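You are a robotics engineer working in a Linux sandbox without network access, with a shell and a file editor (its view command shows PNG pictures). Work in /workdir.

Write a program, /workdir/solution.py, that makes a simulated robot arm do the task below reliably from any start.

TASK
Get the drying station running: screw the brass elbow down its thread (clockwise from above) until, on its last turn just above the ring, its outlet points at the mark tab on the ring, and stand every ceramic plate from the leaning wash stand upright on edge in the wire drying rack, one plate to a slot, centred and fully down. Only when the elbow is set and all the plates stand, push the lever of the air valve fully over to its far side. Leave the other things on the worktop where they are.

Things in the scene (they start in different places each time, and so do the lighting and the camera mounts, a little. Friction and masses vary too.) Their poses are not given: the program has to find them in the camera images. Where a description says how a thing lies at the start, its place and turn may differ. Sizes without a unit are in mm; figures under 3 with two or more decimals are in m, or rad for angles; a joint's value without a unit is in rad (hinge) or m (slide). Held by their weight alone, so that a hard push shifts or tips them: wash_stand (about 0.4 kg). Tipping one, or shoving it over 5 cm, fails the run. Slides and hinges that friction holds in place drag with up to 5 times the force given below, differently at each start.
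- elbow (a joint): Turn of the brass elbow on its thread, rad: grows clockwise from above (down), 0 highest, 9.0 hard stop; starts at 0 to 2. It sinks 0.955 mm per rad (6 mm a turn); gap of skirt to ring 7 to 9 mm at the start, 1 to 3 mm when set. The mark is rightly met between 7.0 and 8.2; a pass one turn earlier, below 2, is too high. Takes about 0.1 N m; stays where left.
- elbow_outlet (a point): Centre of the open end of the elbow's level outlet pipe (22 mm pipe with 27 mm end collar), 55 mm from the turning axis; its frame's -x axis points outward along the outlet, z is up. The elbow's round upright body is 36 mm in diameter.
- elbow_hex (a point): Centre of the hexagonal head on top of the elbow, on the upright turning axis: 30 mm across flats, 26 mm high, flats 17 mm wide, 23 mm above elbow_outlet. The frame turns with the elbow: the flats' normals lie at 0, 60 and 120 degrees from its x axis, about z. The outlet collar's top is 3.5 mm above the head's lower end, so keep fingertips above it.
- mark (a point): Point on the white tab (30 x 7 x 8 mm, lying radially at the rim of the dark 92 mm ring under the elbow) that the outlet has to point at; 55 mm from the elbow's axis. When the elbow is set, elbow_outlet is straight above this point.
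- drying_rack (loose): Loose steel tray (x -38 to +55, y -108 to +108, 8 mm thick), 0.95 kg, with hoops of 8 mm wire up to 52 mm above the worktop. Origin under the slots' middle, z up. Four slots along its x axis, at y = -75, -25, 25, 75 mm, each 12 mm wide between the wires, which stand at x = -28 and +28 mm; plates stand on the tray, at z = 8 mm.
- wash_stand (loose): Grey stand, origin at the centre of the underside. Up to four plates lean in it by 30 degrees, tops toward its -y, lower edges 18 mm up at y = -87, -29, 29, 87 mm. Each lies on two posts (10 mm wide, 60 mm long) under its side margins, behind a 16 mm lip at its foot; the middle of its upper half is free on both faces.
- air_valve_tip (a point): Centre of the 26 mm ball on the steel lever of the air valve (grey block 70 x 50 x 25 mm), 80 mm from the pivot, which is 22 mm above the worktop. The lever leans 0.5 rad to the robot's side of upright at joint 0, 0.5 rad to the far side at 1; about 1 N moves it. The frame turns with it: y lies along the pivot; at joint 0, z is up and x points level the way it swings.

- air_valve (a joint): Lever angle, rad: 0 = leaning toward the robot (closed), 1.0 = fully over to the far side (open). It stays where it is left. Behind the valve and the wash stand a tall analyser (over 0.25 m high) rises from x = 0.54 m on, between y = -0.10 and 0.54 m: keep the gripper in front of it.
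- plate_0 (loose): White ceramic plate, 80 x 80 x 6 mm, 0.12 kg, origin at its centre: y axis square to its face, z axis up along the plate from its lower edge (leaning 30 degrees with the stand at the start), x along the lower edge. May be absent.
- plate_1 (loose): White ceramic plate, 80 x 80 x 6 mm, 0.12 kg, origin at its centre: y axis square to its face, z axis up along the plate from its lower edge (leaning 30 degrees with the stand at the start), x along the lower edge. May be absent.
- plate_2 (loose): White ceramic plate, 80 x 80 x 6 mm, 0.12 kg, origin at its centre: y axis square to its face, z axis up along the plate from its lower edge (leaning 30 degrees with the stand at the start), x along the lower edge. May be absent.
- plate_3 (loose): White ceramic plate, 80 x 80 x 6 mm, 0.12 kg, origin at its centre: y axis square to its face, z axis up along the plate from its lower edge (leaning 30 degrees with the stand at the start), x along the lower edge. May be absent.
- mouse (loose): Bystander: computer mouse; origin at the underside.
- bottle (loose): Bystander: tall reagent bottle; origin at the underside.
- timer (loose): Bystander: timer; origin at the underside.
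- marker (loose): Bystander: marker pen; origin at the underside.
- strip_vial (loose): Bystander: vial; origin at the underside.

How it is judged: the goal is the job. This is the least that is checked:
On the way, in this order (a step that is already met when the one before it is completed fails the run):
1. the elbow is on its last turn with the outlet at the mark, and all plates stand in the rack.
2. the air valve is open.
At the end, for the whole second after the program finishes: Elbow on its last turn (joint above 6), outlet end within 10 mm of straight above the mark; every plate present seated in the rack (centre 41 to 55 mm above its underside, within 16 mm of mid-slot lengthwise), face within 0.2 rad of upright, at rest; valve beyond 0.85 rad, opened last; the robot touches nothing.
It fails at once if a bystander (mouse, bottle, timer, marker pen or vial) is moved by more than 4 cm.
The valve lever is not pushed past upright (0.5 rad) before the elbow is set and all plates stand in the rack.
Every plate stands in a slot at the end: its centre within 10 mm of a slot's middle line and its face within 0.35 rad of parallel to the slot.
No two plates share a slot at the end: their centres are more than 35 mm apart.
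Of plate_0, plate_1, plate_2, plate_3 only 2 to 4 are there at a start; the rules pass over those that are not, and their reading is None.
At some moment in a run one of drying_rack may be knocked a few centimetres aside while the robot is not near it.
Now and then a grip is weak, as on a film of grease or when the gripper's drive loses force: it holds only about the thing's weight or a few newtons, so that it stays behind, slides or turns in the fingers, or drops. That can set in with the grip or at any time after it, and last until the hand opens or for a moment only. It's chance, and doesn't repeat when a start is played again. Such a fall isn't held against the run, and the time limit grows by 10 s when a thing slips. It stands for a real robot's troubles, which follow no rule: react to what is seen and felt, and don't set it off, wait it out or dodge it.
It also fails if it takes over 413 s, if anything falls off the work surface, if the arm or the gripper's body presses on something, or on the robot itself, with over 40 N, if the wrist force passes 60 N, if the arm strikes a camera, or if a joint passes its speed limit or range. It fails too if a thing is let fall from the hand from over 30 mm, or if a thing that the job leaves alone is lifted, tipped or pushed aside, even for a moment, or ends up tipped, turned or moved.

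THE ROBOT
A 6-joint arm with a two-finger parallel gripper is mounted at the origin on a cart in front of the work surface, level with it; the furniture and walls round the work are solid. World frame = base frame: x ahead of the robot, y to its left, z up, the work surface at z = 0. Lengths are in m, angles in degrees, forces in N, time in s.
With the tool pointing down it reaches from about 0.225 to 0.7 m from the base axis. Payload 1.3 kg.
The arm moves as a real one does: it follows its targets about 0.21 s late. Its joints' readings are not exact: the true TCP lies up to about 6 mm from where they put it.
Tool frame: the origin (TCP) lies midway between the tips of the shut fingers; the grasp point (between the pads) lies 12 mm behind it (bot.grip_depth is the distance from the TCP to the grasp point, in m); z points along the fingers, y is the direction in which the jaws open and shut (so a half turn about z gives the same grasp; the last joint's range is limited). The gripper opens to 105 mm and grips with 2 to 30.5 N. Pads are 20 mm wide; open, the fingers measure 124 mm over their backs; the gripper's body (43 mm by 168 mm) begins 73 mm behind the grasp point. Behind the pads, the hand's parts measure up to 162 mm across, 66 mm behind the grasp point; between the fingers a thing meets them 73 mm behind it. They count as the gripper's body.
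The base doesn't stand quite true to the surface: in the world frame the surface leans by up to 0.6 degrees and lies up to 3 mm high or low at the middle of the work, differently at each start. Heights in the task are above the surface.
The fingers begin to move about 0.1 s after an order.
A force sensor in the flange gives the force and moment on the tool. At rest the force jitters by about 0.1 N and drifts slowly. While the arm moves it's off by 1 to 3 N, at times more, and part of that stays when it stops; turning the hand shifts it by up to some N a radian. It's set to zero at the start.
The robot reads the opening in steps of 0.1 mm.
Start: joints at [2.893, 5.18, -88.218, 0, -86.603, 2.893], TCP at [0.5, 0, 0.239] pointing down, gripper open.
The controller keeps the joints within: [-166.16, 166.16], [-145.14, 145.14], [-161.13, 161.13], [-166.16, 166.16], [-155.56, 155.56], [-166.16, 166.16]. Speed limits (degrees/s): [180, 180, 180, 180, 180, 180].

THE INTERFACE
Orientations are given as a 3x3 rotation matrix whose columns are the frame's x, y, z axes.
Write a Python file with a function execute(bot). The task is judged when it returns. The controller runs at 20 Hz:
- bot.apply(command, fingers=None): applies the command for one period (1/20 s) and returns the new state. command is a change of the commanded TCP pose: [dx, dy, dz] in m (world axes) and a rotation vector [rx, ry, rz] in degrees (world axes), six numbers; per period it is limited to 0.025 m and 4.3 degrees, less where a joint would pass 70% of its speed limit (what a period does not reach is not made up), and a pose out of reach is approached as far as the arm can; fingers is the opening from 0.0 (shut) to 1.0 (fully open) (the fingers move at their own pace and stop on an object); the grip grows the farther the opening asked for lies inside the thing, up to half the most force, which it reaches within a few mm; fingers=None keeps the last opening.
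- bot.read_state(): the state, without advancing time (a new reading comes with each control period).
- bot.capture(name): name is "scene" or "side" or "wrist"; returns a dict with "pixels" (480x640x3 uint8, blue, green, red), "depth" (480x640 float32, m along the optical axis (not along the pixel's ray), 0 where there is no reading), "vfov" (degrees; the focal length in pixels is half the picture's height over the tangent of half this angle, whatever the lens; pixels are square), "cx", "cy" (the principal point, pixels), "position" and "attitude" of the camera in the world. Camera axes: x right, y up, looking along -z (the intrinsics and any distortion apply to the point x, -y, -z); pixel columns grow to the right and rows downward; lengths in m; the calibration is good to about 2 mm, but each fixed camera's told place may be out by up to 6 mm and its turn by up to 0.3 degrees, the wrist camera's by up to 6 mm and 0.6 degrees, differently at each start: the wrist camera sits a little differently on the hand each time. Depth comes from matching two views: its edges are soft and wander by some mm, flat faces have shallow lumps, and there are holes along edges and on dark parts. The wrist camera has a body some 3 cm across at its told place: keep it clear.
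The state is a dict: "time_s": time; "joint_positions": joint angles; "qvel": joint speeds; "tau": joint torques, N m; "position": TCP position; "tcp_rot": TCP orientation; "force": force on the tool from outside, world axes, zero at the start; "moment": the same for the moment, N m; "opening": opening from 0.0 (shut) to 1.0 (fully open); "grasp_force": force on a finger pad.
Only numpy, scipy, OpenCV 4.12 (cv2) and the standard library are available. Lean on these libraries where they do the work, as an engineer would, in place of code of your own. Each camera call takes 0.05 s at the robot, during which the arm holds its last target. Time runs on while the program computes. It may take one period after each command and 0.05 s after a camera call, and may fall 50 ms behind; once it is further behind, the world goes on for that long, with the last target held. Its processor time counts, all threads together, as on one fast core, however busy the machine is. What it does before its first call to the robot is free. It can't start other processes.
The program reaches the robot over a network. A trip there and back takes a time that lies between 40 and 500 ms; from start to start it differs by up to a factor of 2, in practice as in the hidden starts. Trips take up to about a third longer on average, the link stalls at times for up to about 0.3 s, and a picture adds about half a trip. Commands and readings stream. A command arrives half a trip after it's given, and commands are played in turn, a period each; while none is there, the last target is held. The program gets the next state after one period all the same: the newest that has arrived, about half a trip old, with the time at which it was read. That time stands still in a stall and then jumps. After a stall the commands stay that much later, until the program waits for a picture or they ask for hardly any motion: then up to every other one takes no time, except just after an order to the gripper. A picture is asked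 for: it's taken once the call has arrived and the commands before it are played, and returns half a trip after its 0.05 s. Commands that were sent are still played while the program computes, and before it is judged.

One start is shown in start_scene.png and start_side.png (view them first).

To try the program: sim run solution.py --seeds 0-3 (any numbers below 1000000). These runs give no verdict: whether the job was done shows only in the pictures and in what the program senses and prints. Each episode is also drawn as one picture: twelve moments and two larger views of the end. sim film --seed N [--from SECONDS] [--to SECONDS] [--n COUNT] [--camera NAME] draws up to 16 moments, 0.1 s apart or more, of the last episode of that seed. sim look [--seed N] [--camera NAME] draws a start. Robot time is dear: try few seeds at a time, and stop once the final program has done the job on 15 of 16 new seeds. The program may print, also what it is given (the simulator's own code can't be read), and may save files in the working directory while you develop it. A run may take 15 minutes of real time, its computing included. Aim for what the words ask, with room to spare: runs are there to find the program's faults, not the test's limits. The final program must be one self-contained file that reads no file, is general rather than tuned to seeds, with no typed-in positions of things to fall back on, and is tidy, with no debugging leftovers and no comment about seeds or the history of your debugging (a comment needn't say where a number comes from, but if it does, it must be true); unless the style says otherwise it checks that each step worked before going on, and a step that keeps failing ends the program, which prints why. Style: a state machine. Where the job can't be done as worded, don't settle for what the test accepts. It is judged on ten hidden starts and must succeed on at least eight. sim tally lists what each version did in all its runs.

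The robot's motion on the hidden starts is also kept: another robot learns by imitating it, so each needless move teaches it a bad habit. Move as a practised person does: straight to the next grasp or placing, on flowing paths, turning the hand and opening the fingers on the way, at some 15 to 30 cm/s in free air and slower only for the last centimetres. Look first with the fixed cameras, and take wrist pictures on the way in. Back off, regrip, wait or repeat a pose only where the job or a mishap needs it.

```bash
cd /workdir; ls -la; sim --help; nproc; python3 -V; python3 -c "import scipy,numpy,cv2;print(scipy.__version__,numpy.__version__)"
```

View /workdir/start_scene.png

View /workdir/start_side.png

```text
total 956
drwxr-xr-x  3 agent agent   4096 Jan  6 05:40 .
drwxr-xr-x 23 root  root    4096 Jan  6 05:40 ..
drwxr-xr-x  2 agent agent   4096 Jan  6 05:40 pics
-rw-r--r--  1 agent agent 558331 Jan  1  1970 start_scene.png
-rw-r--r--  1 agent agent 404372 Jan  1  1970 start_side.png
usage: sim [-h] {run,look,film,tally} ...

positional arguments:
  {run,look,film,tally}

options:
  -h, --help            show this help message and exit
4
Python 3.13.15
1.16.1 2.3.5
```

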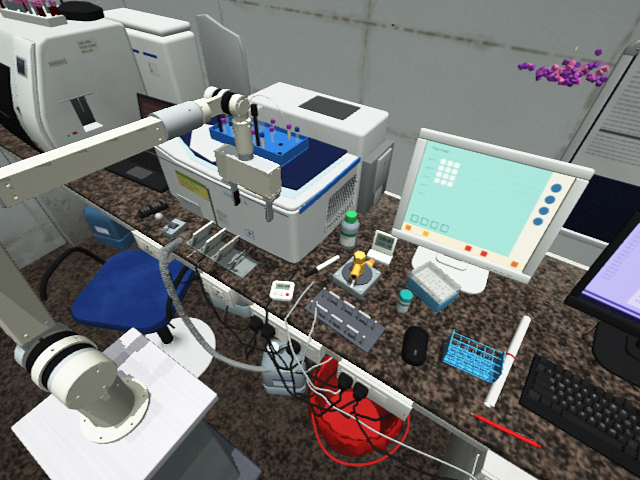

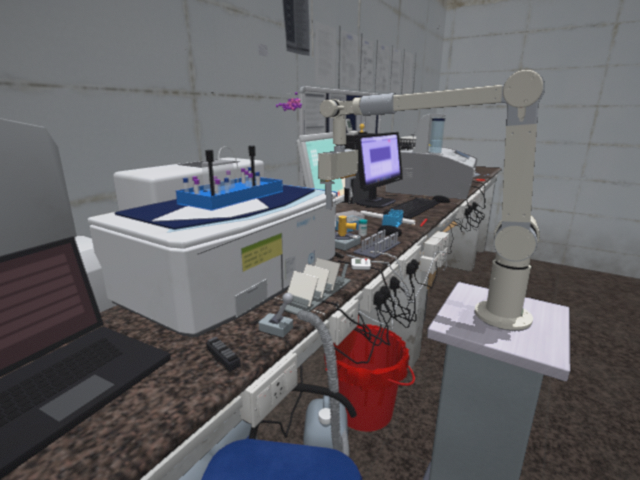

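```bash
cd /workdir; for c in run look film tally; do sim $c --help; done; ls pics; sim tally
```

```text
usage: sim run [-h] [--seeds SEEDS] [--film] program

positional arguments:
  program

options:
  -h, --help     show this help message and exit
  --seeds SEEDS
  --film
usage: sim look [-h] [--seed SEED] [--camera CAMERA]

options:
  -h, --help       show this help message and exit
  --seed SEED
  --camera CAMERA
usage: sim film [-h] [--seed SEED] [--from START] [--to STOP] [--n N]
                [--camera CAMERA]

options:
  -h, --help       show this help message and exit
  --seed SEED
  --from START
  --to STOP
  --n N
  --camera CAMERA
usage: sim tally [-h] [program]

positional arguments:
  program

options:
  -h, --help  show this help message and exit
no runs yet
```

```bash
cd /workdir; mkdir -p data; cat > probe0.py <<'E'
import numpy as np, pickle, time, os
def execute(bot):
    s=bot.read_state(); print(s, [a for a in dir(bot) if not a.startswith('_')], bot.grip_depth)
    d={}
    for n in ('scene','side','wrist'):
        c=bot.capture(n); d[n]=c
        print(n,{k:v for k,v in c.items() if k not in('pixels','depth')}, bot.read_state()['time_s'])
    d['state']=s
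    k=len(os.listdir('data'))
    pickle.dump(d,open('data/p0_%d.pkl'%int(abs(d['scene']['position'][0])*1e6),'wb'))
E
sim run probe0.py --seeds 0-5; ls data pics
```

```text
seed 0: ran (2.53 s)
  peaks (forces smoothed over 0.04 s; joint_speed as a share of its limit): {'wrist_N': 0.03, 'joint_speed': 0.0}
  printed:
    {'time_s': 0.0, 'joint_positions': array([ 2.89348158e+00,  5.21071587e+00, -8.83429586e+01,  6.61681689e-03,
           -8.66024407e+01,  2.89291930e+00]), 'qvel': array([ 0.0319892 , -0.03835294, -0.0434807 , -0.06473018, -0.11288885,
            0.00565733]), 'tau': array([-4.67310191e-02, -9.24610169e+00,  8.23852017e+00, -3.32448132e-01,
           -1.00737939e-02,  2.62285851e-03]), 'position': array([4.99330232e-01, 8.64682805e-06, 2.37204033e-01]), 'tcp_rot': array([[ 9.99996282e-01,  2.84288600e-06, -2.72706597e-03],
           [ 2.78179169e-06, -1.00000000e+00, -2.24067369e-05],
           [-2.72706603e-03,  2.23990675e-05, -9.99996281e-01]]), 'force': array([0., 0., 0.]), 'moment': array([-6.70160379e-05, -9.42937064e-04,  5.70392436e-04]), 'grasp_force': 0.0, 'opening': 1.0001332571863697} ['PlanningError', 'apply', 'capture', 'grip_depth', 'read_state'] 0.0115
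    scene {'vfov': 71.31541259360253, 'cx': 321.0715790609494, 'cy': 239.6975644540916, 'position': array([ 0.03553241, -0.55151172,  0.78484974]), 'attitude': array([[ 0.57357567,  0.57755587, -0.58089601],
           [-0.81861219,  0.37838707, -0.43208484],
           [-0.0297496 ,  0.7233619 ,  0.68982789]])} 0.2667
    side {'vfov': 65.62068497491151, 'cx': 319.3129415594638, 'cy': 234.59292105516508, 'position': array([-0.05125698,  0.99155963,  0.50138143]), 'attitude': array([[-0.85448251,  0.14294031, -0.49942737],
           [-0.5191797 , -0.26767738,  0.81166573],
           [-0.01766566,  0.95284673,  0.30293735]])} 0.7083
    wrist {'vfov': 48.95084599361049, 'cx': 310.2219584747838, 'cy': 242.03173684630025, 'position': array([ 0.5701083 , -0.00800512,  0.38164805]), 'attitude': array([[ 3.48224689e-04,  9.63021207e-01,  2.69425376e-01],
           [-9.99999916e-01,  2.77499671e-04,  3.00590069e-04],
           [ 2.14709158e-04, -2.69425458e-01,  9.63021223e-01]])} 1.1167
seed 1: ran (2.23 s)
  peaks (forces smoothed over 0.04 s; joint_speed as a share of its limit): {'wrist_N': 0.02, 'joint_speed': 0.0}
  printed:
    {'time_s': 0.0, 'joint_positions': array([ 2.89350717e+00,  5.21074690e+00, -8.83434668e+01,  6.22352737e-03,
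           -8.66025579e+01,  2.89355440e+00]), 'qvel': array([-0.01112173, -0.0007405 , -0.04805053,  0.00157219,  0.03949756,
            0.05569607]), 'tau': array([-2.56949465e-03, -9.17066682e+00,  8.25693350e+00, -3.24083634e-01,
            9.78318881e-03,  5.97896302e-03]), 'position': array([4.99326993e-01, 6.75495241e-06, 2.37199847e-01]), 'tcp_rot': array([[ 9.99996251e-01, -7.36882973e-06, -2.73816344e-03],
           [-7.45053634e-06, -1.00000000e+00, -2.98297347e-05],
           [-2.73816322e-03,  2.98500236e-05, -9.99996251e-01]]), 'force': array([0., 0., 0.]), 'moment': array([0.01092918, 0.0072857 , 0.00411823]), 'grasp_force': 0.0, 'opening': 1.0001332571863697} ['PlanningError', 'apply', 'capture', 'grip_depth', 'read_state'] 0.0115
    scene {'vfov': 71.31541259360253, 'cx': 321.0715790609494, 'cy': 239.6975644540916, 'position': array([ 0.05810699, -0.52831945,  0.79216366]), 'attitude': array([[ 0.58422872,  0.5629558 , -0.58460035],
           [-0.81154947,  0.3981135 , -0.42766003],
           [-0.00801641,  0.72428338,  0.68945582]])} 0.225
    side {'vfov': 65.62068497491151, 'cx': 319.3129415594638, 'cy': 234.59292105516508, 'position': array([-0.02946714,  0.99960873,  0.52050836]), 'attitude': array([[-8.63313808e-01,  1.62972486e-01, -4.77628766e-01],
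           [-5.04667470e-01, -2.78571778e-01,  8.17134327e-01],
           [ 1.16518337e-04,  9.46487049e-01,  3.22741775e-01]])} 0.5167
    wrist {'vfov': 48.95084599361049, 'cx': 310.2219584747838, 'cy': 242.03173684630025, 'position': array([ 0.5701066 , -0.00800721,  0.38163929]), 'attitude': array([[ 3.44546661e-04,  9.63020209e-01,  2.69428947e-01],
           [-9.99999917e-01,  2.73241681e-04,  3.02155255e-04],
           [ 2.17362398e-04, -2.69429029e-01,  9.63020224e-01]])} 0.8333
seed 2: ran (2.3 s)
  peaks (forces smoothed over 0.04 s; joint_speed as a share of its limit): {'wrist_N': 0.02, 'joint_speed': 0.0}
  printed:
    {'time_s': 0.0, 'joint_positions': array([ 2.89406823e+00,  5.21096757e+00, -8.83430732e+01,  6.61851641e-03,
           -8.66025713e+01,  2.89373374e+00]), 'qvel': array([-0.03507692, -0.05649199,  0.07098697,  0.00491769, -0.03889132,
           -0.05439346]), 'tau': array([-5.72055032e-02, -9.27972879e+00,  8.23433893e+00, -3.34231368e-01,
           -1.21744969e-02, -4.62399866e-03]), 'position': array([4.99329018e-01, 1.37065731e-05, 2.37200906e-01]), 'tcp_rot': array([[ 9.99996258e-01, -1.13403513e-06, -2.73572740e-03],
           [-1.19653150e-06, -1.00000000e+00, -2.28428778e-05],
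           [-2.73572738e-03,  2.28460657e-05, -9.99996258e-01]]), 'force': array([0., 0., 0.]), 'moment': array([-0.00016778,  0.00158777,  0.00119733]), 'grasp_force': 0.0, 'opening': 1.0001332571863697} ['PlanningError', 'apply', 'capture', 'grip_depth', 'read_state'] 0.0115
    scene {'vfov': 71.31541259360253, 'cx': 321.0715790609494, 'cy': 239.6975644540916, 'position': array([ 0.02933882, -0.55292232,  0.78837153]), 'attitude': array([[ 0.58701496,  0.55912327, -0.58548664],
           [-0.80956944,  0.40248122, -0.42732444],
           [-0.00327966,  0.72483794,  0.68891161]])} 0.225
    side {'vfov': 65.62068497491151, 'cx': 319.3129415594638, 'cy': 234.59292105516508, 'position': array([-0.02958376,  0.99070948,  0.51659788]), 'attitude': array([[-0.85024634,  0.13990885, -0.50745116],
           [-0.52552705, -0.28063866,  0.80315831],
           [-0.03004146,  0.94956172,  0.31213787]])} 0.5667
    wrist {'vfov': 48.95084599361049, 'cx': 310.2219584747838, 'cy': 242.03173684630025, 'position': array([ 0.57011863, -0.00800166,  0.3816287 ]), 'attitude': array([[ 3.48751346e-04,  9.63021496e-01,  2.69424343e-01],
           [-9.99999916e-01,  2.78116841e-04,  3.00339679e-04],
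           [ 2.14302119e-04, -2.69424425e-01,  9.63021512e-01]])} 0.9
seed 3: ran (2.36 s)
  peaks (forces smoothed over 0.04 s; joint_speed as a share of its limit): {'wrist_N': 0.02, 'joint_speed': 0.0}
  printed:
    {'time_s': 0.0, 'joint_positions': array([ 2.89360399e+00,  5.21082807e+00, -8.83430601e+01,  6.47242875e-03,
           -8.66018370e+01,  2.89343022e+00]), 'qvel': array([-0.02374715,  0.04081136,  0.06366874,  0.04310121,  0.01054715,
           -0.03466726]), 'tau': array([-9.49362307e-03, -1.19187929e+01,  8.21750036e+00, -3.20717462e-01,
           -1.97883455e-02, -9.06185783e-04]), 'position': array([4.99332739e-01, 9.12403061e-06, 2.37202307e-01]), 'tcp_rot': array([[ 9.99996300e-01, -3.78283350e-06, -2.72013953e-03],
           [-3.84971248e-06, -1.00000000e+00, -2.45813642e-05],
           [-2.72013944e-03,  2.45917450e-05, -9.99996300e-01]]), 'force': array([0., 0., 0.]), 'moment': array([-0.00860393,  0.00134761,  0.006559  ]), 'grasp_force': 0.0, 'opening': 1.0001332571863697} ['PlanningError', 'apply', 'capture', 'grip_depth', 'read_state'] 0.0115
    scene {'vfov': 71.31541259360253, 'cx': 321.0715790609494, 'cy': 239.6975644540916, 'position': array([ 0.03242105, -0.5380412 ,  0.78782816]), 'attitude': array([[ 0.61870155,  0.52342765, -0.58585996],
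           [-0.78525084,  0.435063  , -0.44056929],
           [ 0.02427984,  0.73262793,  0.68019615]])} 0.2583
    side {'vfov': 65.62068497491151, 'cx': 319.3129415594638, 'cy': 234.59292105516508, 'position': array([-0.05672891,  0.99036499,  0.50139514]), 'attitude': array([[-0.83733768,  0.1840421 , -0.51477579],
           [-0.54637409, -0.24992442,  0.79938297],
           [ 0.01846508,  0.95061364,  0.30982697]])} 0.6083
    wrist {'vfov': 48.95084599361049, 'cx': 310.2219584747838, 'cy': 242.03173684630025, 'position': array([ 0.57011324, -0.00800634,  0.38164703]), 'attitude': array([[ 3.44729470e-04,  9.63024102e-01,  2.69415033e-01],
           [-9.99999917e-01,  2.73808433e-04,  3.00819598e-04],
           [ 2.15928416e-04, -2.69415114e-01,  9.63024117e-01]])} 0.9583
seed 4: ran (2.58 s)
  peaks (forces smoothed over 0.04 s; joint_speed as a share of its limit): {'wrist_N': 0.02, 'joint_speed': 0.0}
  printed:
    {'time_s': 0.0, 'joint_positions': array([ 2.89348756e+00,  5.21052507e+00, -8.83432220e+01,  6.56067267e-03,
           -8.66024601e+01,  2.89341055e+00]), 'qvel': array([-0.00052835,  0.02516009,  0.0228679 , -0.04691015,  0.03070397,
            0.0292663 ]), 'tau': array([ 1.04416054e-02, -1.17275823e+01,  8.24672277e+00, -3.20791554e-01,
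           -5.64077418e-03, -3.54999656e-03]), 'position': array([4.99328666e-01, 8.34126362e-06, 2.37203573e-01]), 'tcp_rot': array([[ 9.99996277e-01, -5.56582286e-06, -2.72862015e-03],
           [-5.62987090e-06, -1.00000000e+00, -2.34650015e-05],
           [-2.72862002e-03,  2.34802760e-05, -9.99996277e-01]]), 'force': array([0., 0., 0.]), 'moment': array([ 0.00152627, -0.00285463,  0.01335829]), 'grasp_force': 0.0, 'opening': 1.0001332571863697} ['PlanningError', 'apply', 'capture', 'grip_depth', 'read_state'] 0.0115
    scene {'vfov': 71.31541259360253, 'cx': 321.0715790609494, 'cy': 239.6975644540916, 'position': array([ 0.0515538 , -0.52351612,  0.81607427]), 'attitude': array([[ 0.57881163,  0.57964452, -0.57357591],
           [-0.81546049,  0.4124057 , -0.40613511],
           [ 0.00113198,  0.70280422,  0.71138242]])} 0.2833
    side {'vfov': 65.62068497491151, 'cx': 319.3129415594638, 'cy': 234.59292105516508, 'position': array([-0.04168691,  1.0015121 ,  0.521303  ]), 'attitude': array([[-0.84514849,  0.18770935, -0.50048899],
           [-0.53364887, -0.24250955,  0.8101901 ],
           [ 0.0307069 ,  0.95181633,  0.30512746]])} 0.725
    wrist {'vfov': 48.95084599361049, 'cx': 310.2219584747838, 'cy': 242.03173684630025, 'position': array([ 0.5701028 , -0.00800856,  0.38164318]), 'attitude': array([[ 3.43778125e-04,  9.63022405e-01,  2.69421102e-01],
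           [-9.99999917e-01,  2.72421758e-04,  3.02240025e-04],
           [ 2.17667745e-04, -2.69421184e-01,  9.63022418e-01]])} 1.15
seed 5: ran (2.18 s)
  peaks (forces smoothed over 0.04 s; joint_speed as a share of its limit): {'wrist_N': 0.02, 'joint_speed': 0.0}
  printed:
    {'time_s': 0.0, 'joint_positions': array([ 2.89391832e+00,  5.21039878e+00, -8.83431836e+01,  6.28338385e-03,
           -8.66022661e+01,  2.89311463e+00]), 'qvel': array([ 0.01938556,  0.06520301,  0.02879423, -0.04330316, -0.00993422,
           -0.0069364 ]), 'tau': array([-7.51848812e-02, -1.18101995e+01,  8.22905725e+00, -3.31089884e-01,
           -1.56756357e-02,  3.01918506e-03]), 'position': array([4.99329888e-01, 1.07813240e-05, 2.37205154e-01]), 'tcp_rot': array([[ 9.99996295e-01,  7.41665651e-06, -2.72212288e-03],
           [ 7.34047960e-06, -1.00000000e+00, -2.79943659e-05],
           [-2.72212308e-03,  2.79742805e-05, -9.99996295e-01]]), 'force': array([0., 0., 0.]), 'moment': array([-0.01285589, -0.00452156, -0.00109679]), 'grasp_force': 0.0, 'opening': 1.0001332571863697} ['PlanningError', 'apply', 'capture', 'grip_depth', 'read_state'] 0.0115
    scene {'vfov': 71.31541259360253, 'cx': 321.0715790609494, 'cy': 239.6975644540916, 'position': array([ 0.04244255, -0.52620907,  0.78144224]), 'attitude': array([[ 0.56622871,  0.55712586, -0.60745027],
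           [-0.82407112,  0.3673685 , -0.43121592],
           [-0.01708344,  0.74474906,  0.66712592]])} 0.2167
    side {'vfov': 65.62068497491151, 'cx': 319.3129415594638, 'cy': 234.59292105516508, 'position': array([-0.02271066,  0.98478626,  0.51017721]), 'attitude': array([[-0.85756826,  0.14448396, -0.49366088],
           [-0.51371564, -0.28898157,  0.80782788],
           [-0.02594073,  0.94636887,  0.3220451 ]])} 0.5083
    wrist {'vfov': 48.95084599361049, 'cx': 310.2219584747838, 'cy': 242.03173684630025, 'position': array([ 0.57011837, -0.00800102,  0.38163803]), 'attitude': array([[ 3.49851038e-04,  9.63023124e-01,  2.69418523e-01],
           [-9.99999916e-01,  2.79518104e-04,  2.99417464e-04],
           [ 2.13038586e-04, -2.69418605e-01,  9.63023141e-01]])} 0.7917
6 run
data:
p0_29338.pkl
p0_32421.pkl
p0_35532.pkl
p0_42442.pkl
p0_51553.pkl
p0_58106.pkl

pics:
```

```bash
cd /workdir; cat > vis.py <<'E'
import numpy as np,cv2,pickle,glob
def cloud(c):
    f=240/np.tan(np.radians(c['vfov'])/2); v,u=np.mgrid[:480,:640]; d=c['depth']
    p=np.stack([(u-c['cx'])/f*d,-(v-c['cy'])/f*d,-d],-1)
    return p@c['attitude'].T+c['position']
def top(cs,x0=.2,x1=.8,y0=-.6,y1=.6,res=.001,zmax=.2,sz=2):
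    H=int((x1-x0)/res);W=int((y1-y0)/res); im=np.zeros((H,W,3),np.uint8); hz=np.zeros((H,W),np.uint8)
    P=np.concatenate([cloud(c)[c['depth']>0] for c in cs]);C=np.concatenate([c['pixels'][c['depth']>0] for c in cs])
    m=(P[:,2]<zmax)&(P[:,2]>-.03);P=P[m];C=C[m];o=np.argsort(P[:,2]);P=P[o];C=C[o]
    r=((x1-P[:,0])/res).astype(int);q=((y1-P[:,1])/res).astype(int);m=(r>=0)&(r<H-sz)&(q>=0)&(q<W-sz)
    for a in range(sz):
      for b in range(sz):
        im[r[m]+a,q[m]+b]=C[m];hz[r[m]+a,q[m]+b]=np.clip((P[m,2]+.02)/.14*255,1,255)
    h=cv2.applyColorMap(hz,cv2.COLORMAP_TURBO);h[hz==0]=0
    return im,h
E
python3 -c "
from vis import *
ds=[pickle.load(open(f,'rb')) for f in sorted(glob.glob('data/p0*'))]
cv2.imwrite('a.png',np.vstack([np.hstack([cv2.resize(d['scene']['pixels'][170:400,120:480],None,fx=2,fy=2,interpolation=cv2.INTER_CUBIC) for d in ds[i:i+2]]) for i in (0,2,4)]))
d=ds[2]
cv2.imwrite('b.png',np.vstack(top([d['scene']],sz=3)))
cv2.imwrite('c.png',np.vstack(top([d['side']],sz=3)))
cv2.imwrite('d.png',np.vstack([np.hstack([d[n]['pixels'],cv2.applyColorMap(np.clip(d[n]['depth']*(500 if n=='wrist' else 150),0,255).astype('uint8'),cv2.COLORMAP_TURBO)]) for n in ('scene','side','wrist')]))
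"
```

View /workdir/a.png

View /workdir/b.png

View /workdir/c.png

View /workdir/d.png

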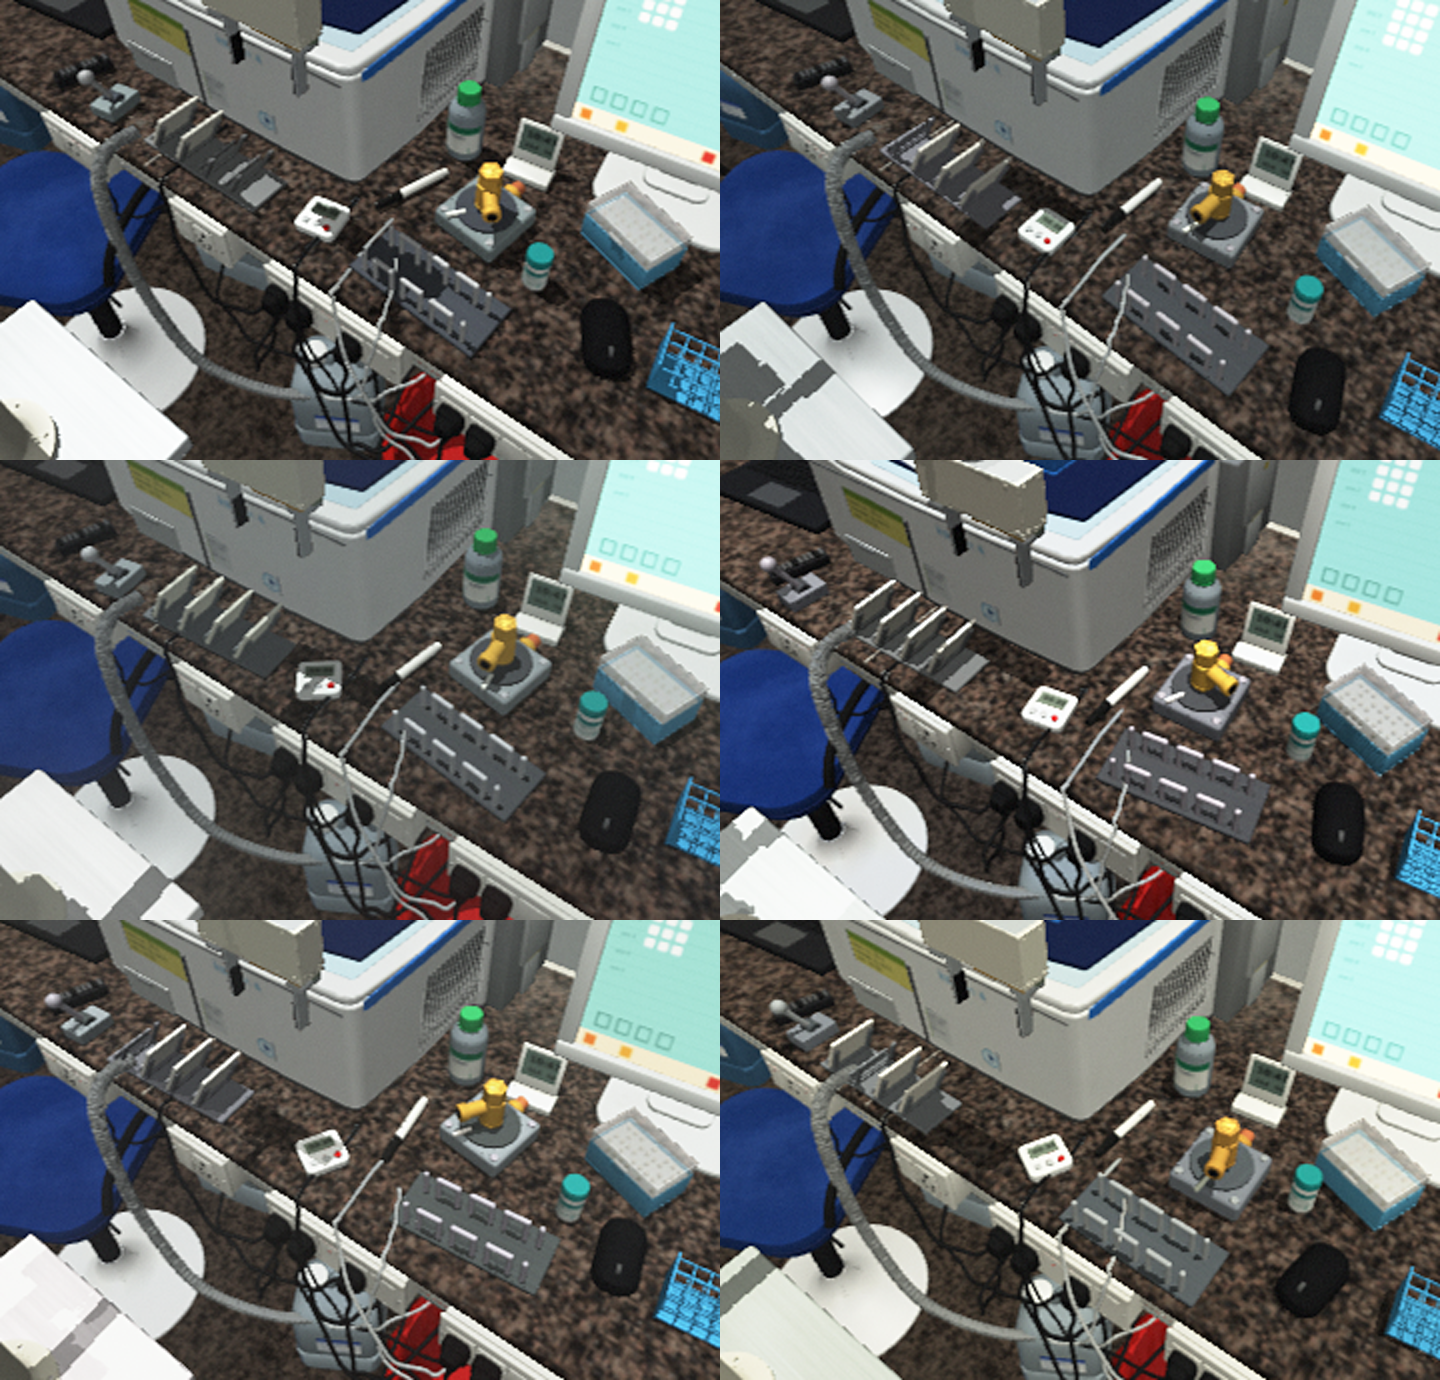

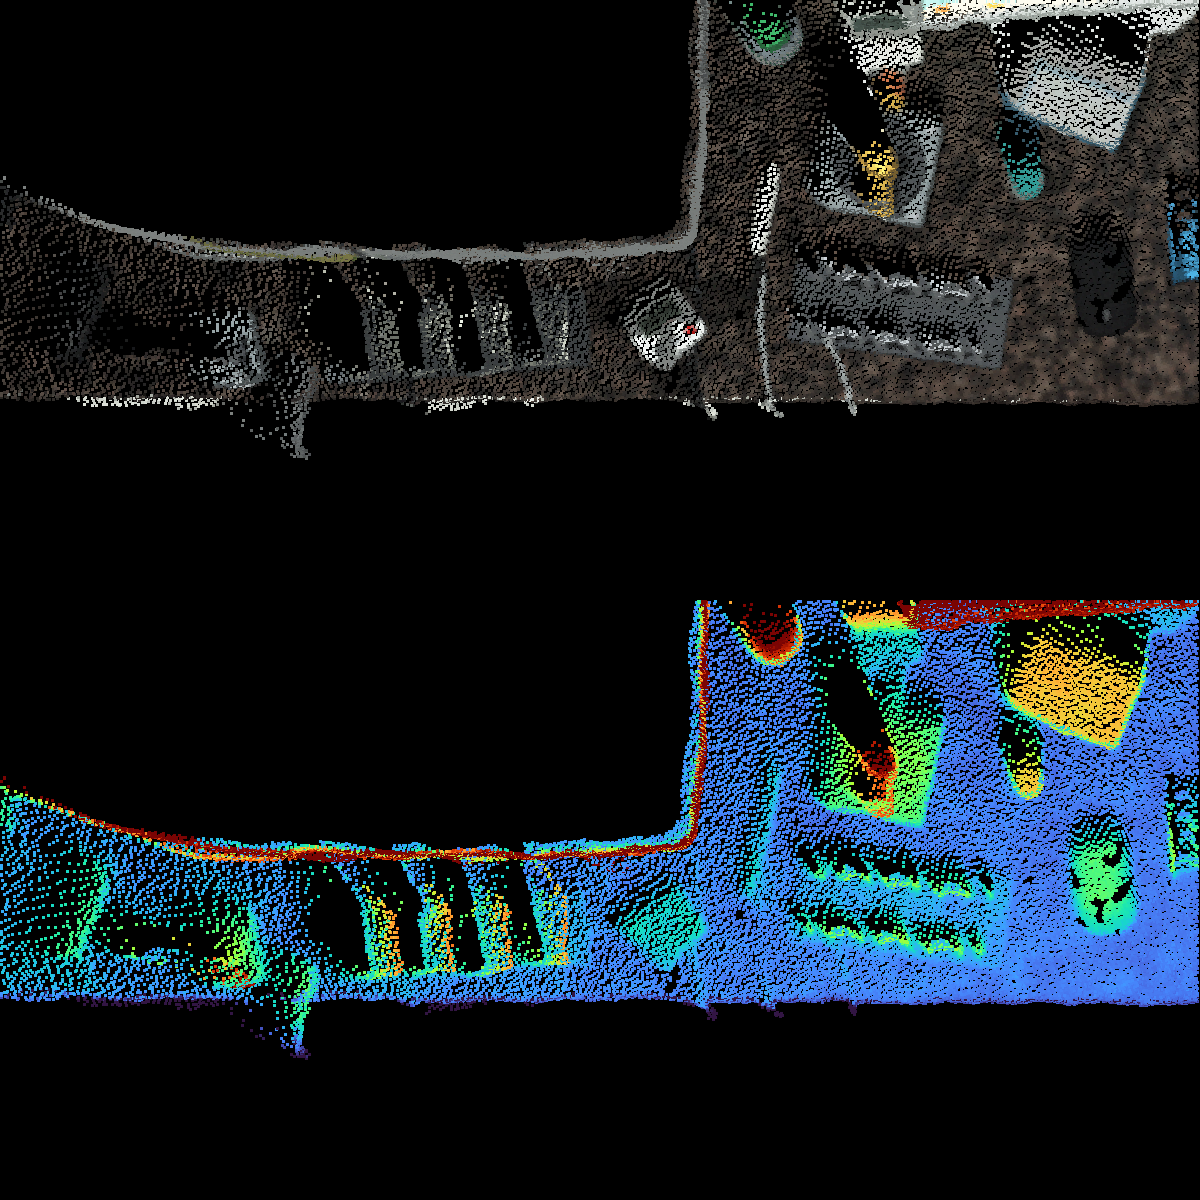

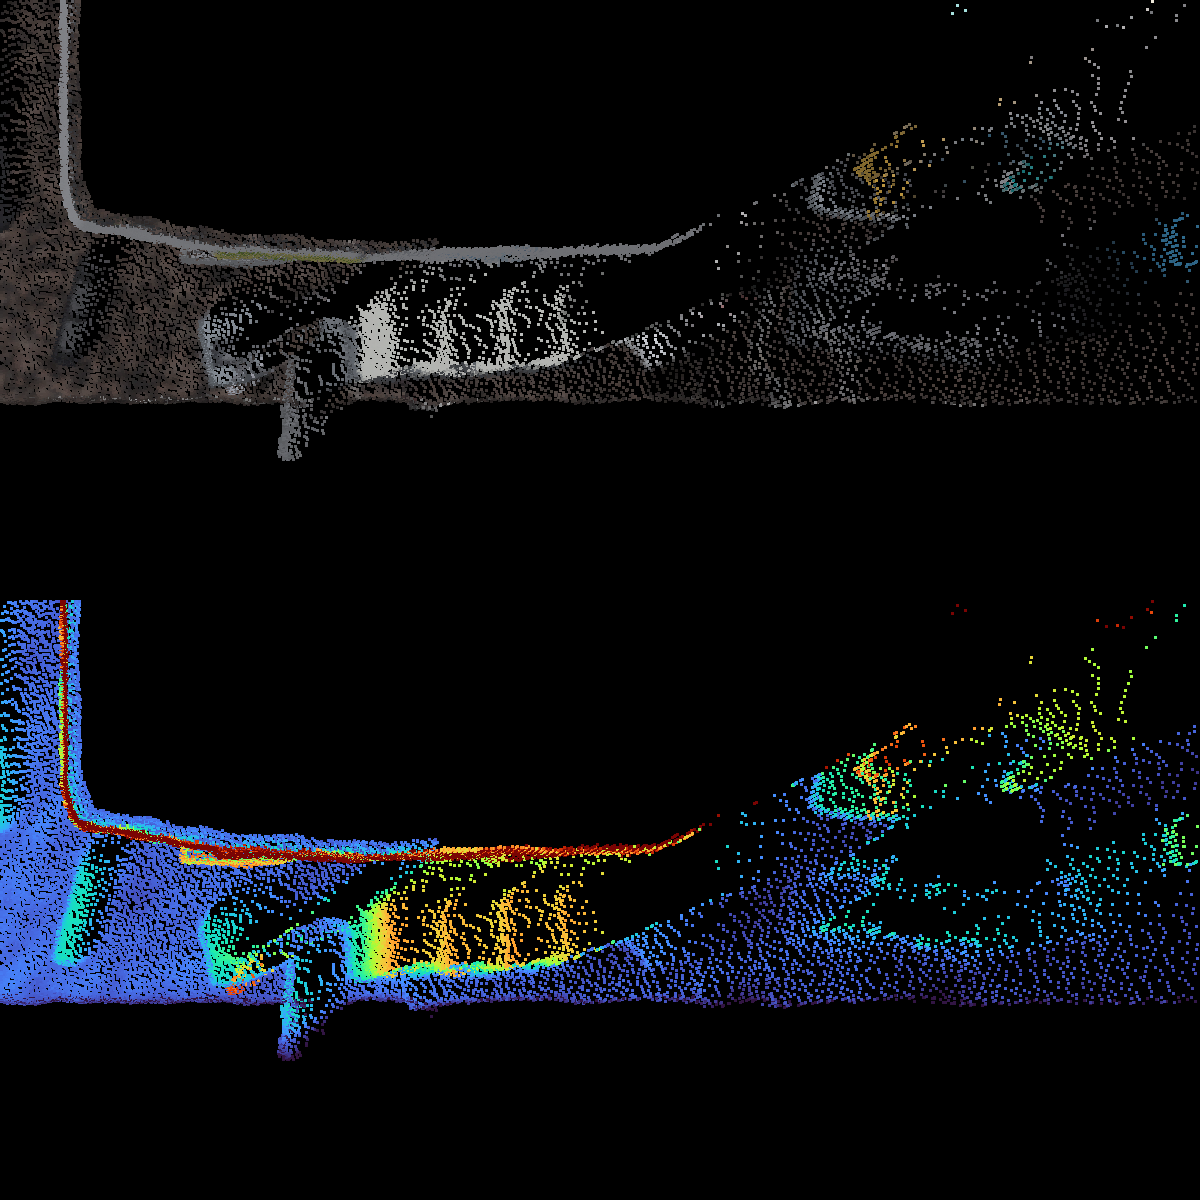

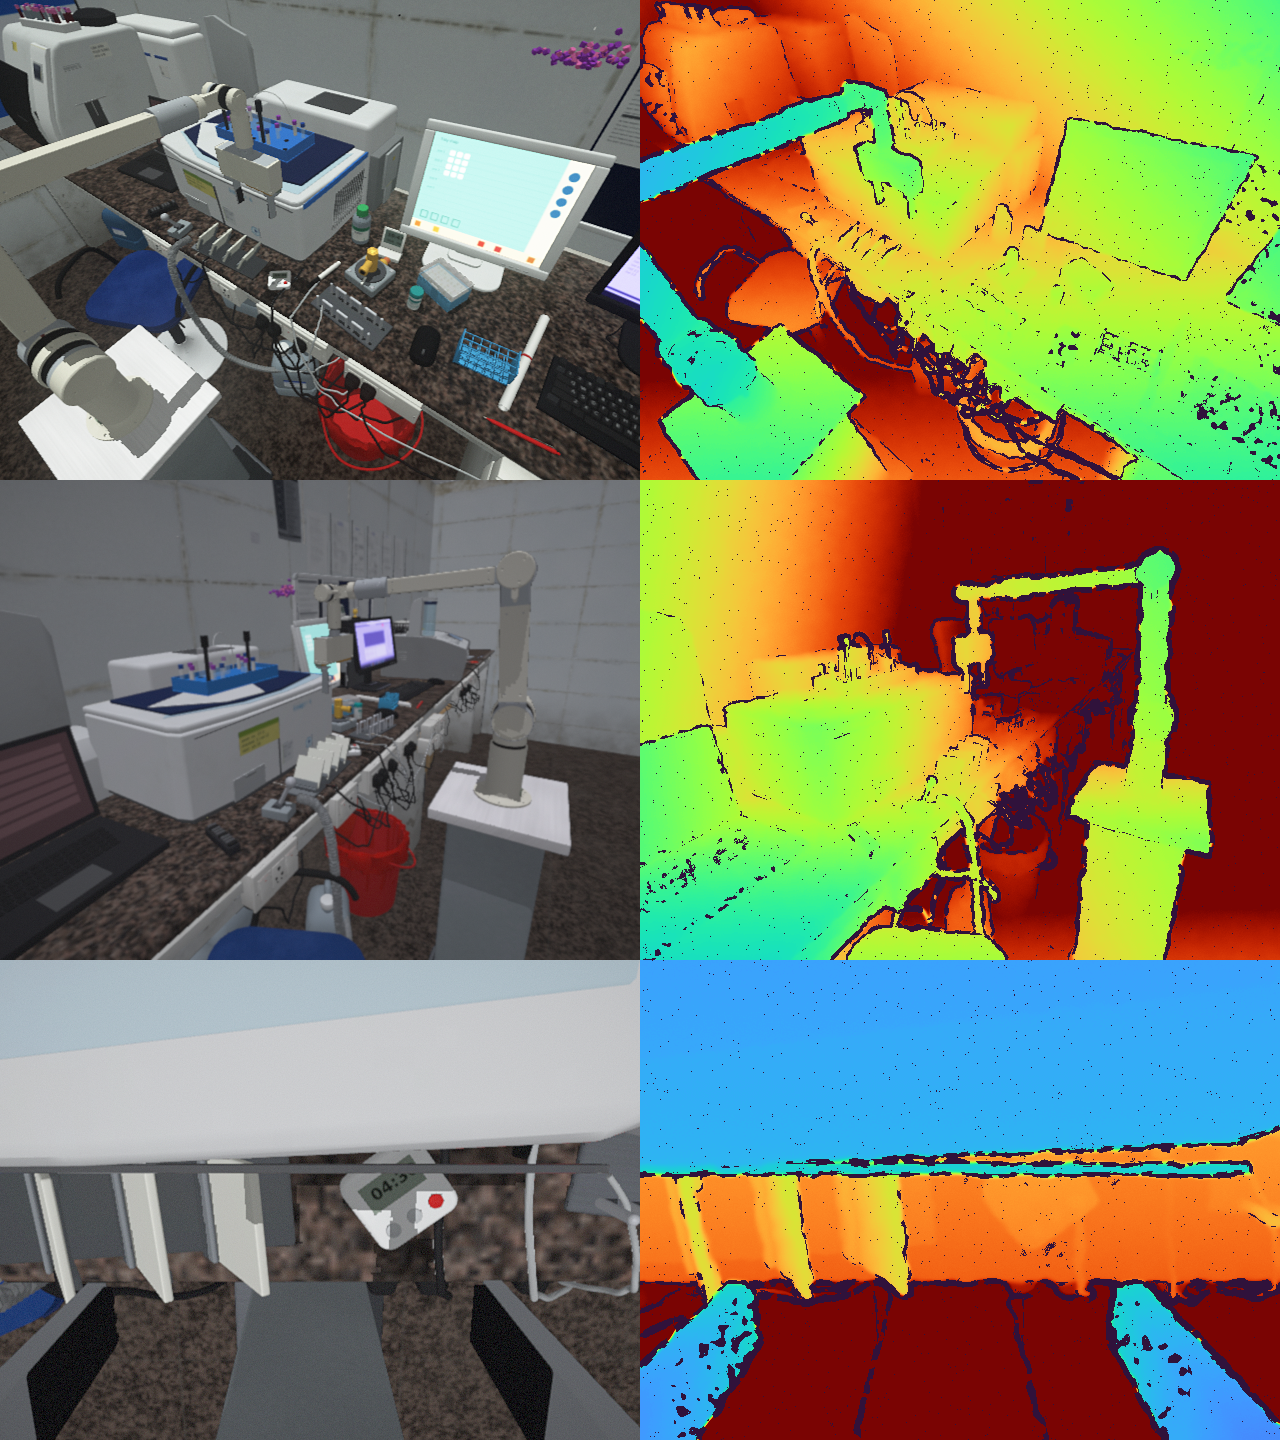

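```bash
cd /workdir; cat > probe1.py <<'E'
import numpy as np, pickle
from scipy.spatial.transform import Rotation as Ro, Slerp
D=np.diag([1.,-1,-1])
def ori(yaw=0,roll=0,pitch=0):
    return Ro.from_euler('ZXY',[yaw,roll,-pitch],degrees=True).as_matrix()@D
def execute(bot):
    log=[];pics={}
    cur=[np.array([.5,0,.239]),D.copy()]
    def step(p,R,f=None):
        s=bot.apply(np.r_[p-cur[0],Ro.from_matrix(R@cur[1].T).as_rotvec(degrees=True)],f)
        cur[0]=p;cur[1]=R;log.append((p,R,s))
    def go(p,R,f=None,w=8):
        p=np.array(p,float);p0,R0=cur;rv=Ro.from_matrix(R@R0.T).as_rotvec()
        n=int(max(np.linalg.norm(p-p0)/.2,np.linalg.norm(rv)/.8,.5)*20)+1
        for i in range(1,n+1):
            a=(1-np.cos(np.pi*i/n))/2
            step(p0+a*(p-p0),Ro.from_rotvec(a*rv).as_matrix()@R0,f)
        for i in range(w): step(p,R)
    def cap(k,n='wrist'):
        pics[k]=bot.capture(n);pics[k]['state']=bot.read_state()
    cap('scene','scene');cap('side','side');cap('start')
    go([.47,-.1,.24],ori(0,0,15))
    go([.49,-.29,.14],ori(0,0,20),.3,0);cap('rack_mv');go(cur[0],cur[1]);cap('rack')
    go([.62,-.28,.18],ori(0,0,0),.6);cap('elbow')
    go([.62,-.28,.18],ori(90,0,0));cap('elbow90')
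    go([.62,-.28,.18],ori(-90,0,0)) if 0 else None
    go([.48,-.2,.2],ori(0,0,20),0.);cap('shut')
    go([.46,0.02,.16],ori(0,30,22),.3);cap('stand1')
    go([.46,0.12,.14],ori(0,30,22),.3);cap('stand2')
    go([.44,0.17,.19],ori(0,0,22),.3);cap('stand3')
    go([.41,0.36,.16],ori(0,0,25),.0);cap('valve')
    pickle.dump((log,pics),open('data/p1_%d.pkl'%int(abs(pics['scene']['position'][0])*1e6),'wb'))
E
sim run probe1.py --seeds 0-2; ls data pics
python3 -c "
from vis import *
ds=[pickle.load(open(f,'rb')) for f in sorted(glob.glob('data/p0*'))]
cv2.imwrite('a.png',np.vstack([np.hstack([cv2.convertScaleAbs(d['wrist']['pixels'][240:],alpha=1.8) for d in ds[i:i+2]]) for i in (0,2,4)]))
"
```

View /workdir/a.png

```text
seed 0: ran (20.31 s)
  peaks (forces smoothed over 0.04 s; joint_speed as a share of its limit): {'wrist_N': 0.86, 'joint_speed': 0.53}
seed 1: ran (19.16 s)
  peaks (forces smoothed over 0.04 s; joint_speed as a share of its limit): {'wrist_N': 0.86, 'joint_speed': 0.54}
seed 2: ran (19.45 s)
  peaks (forces smoothed over 0.04 s; joint_speed as a share of its limit): {'wrist_N': 0.86, 'joint_speed': 0.54}
seed 0 drawn, picture: /workdir/pics/film_9_0.png
seed 1 drawn, picture: /workdir/pics/film_9_1.png
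seed 2 drawn, picture: /workdir/pics/film_9_2.png
3 run
data:
p0_29338.pkl
p0_32421.pkl
p0_35532.pkl
p0_42442.pkl
p0_51553.pkl
p0_58106.pkl
p1_29338.pkl
p1_35532.pkl
p1_58106.pkl

pics:
film_9_0.png
film_9_1.png
film_9_2.png
```

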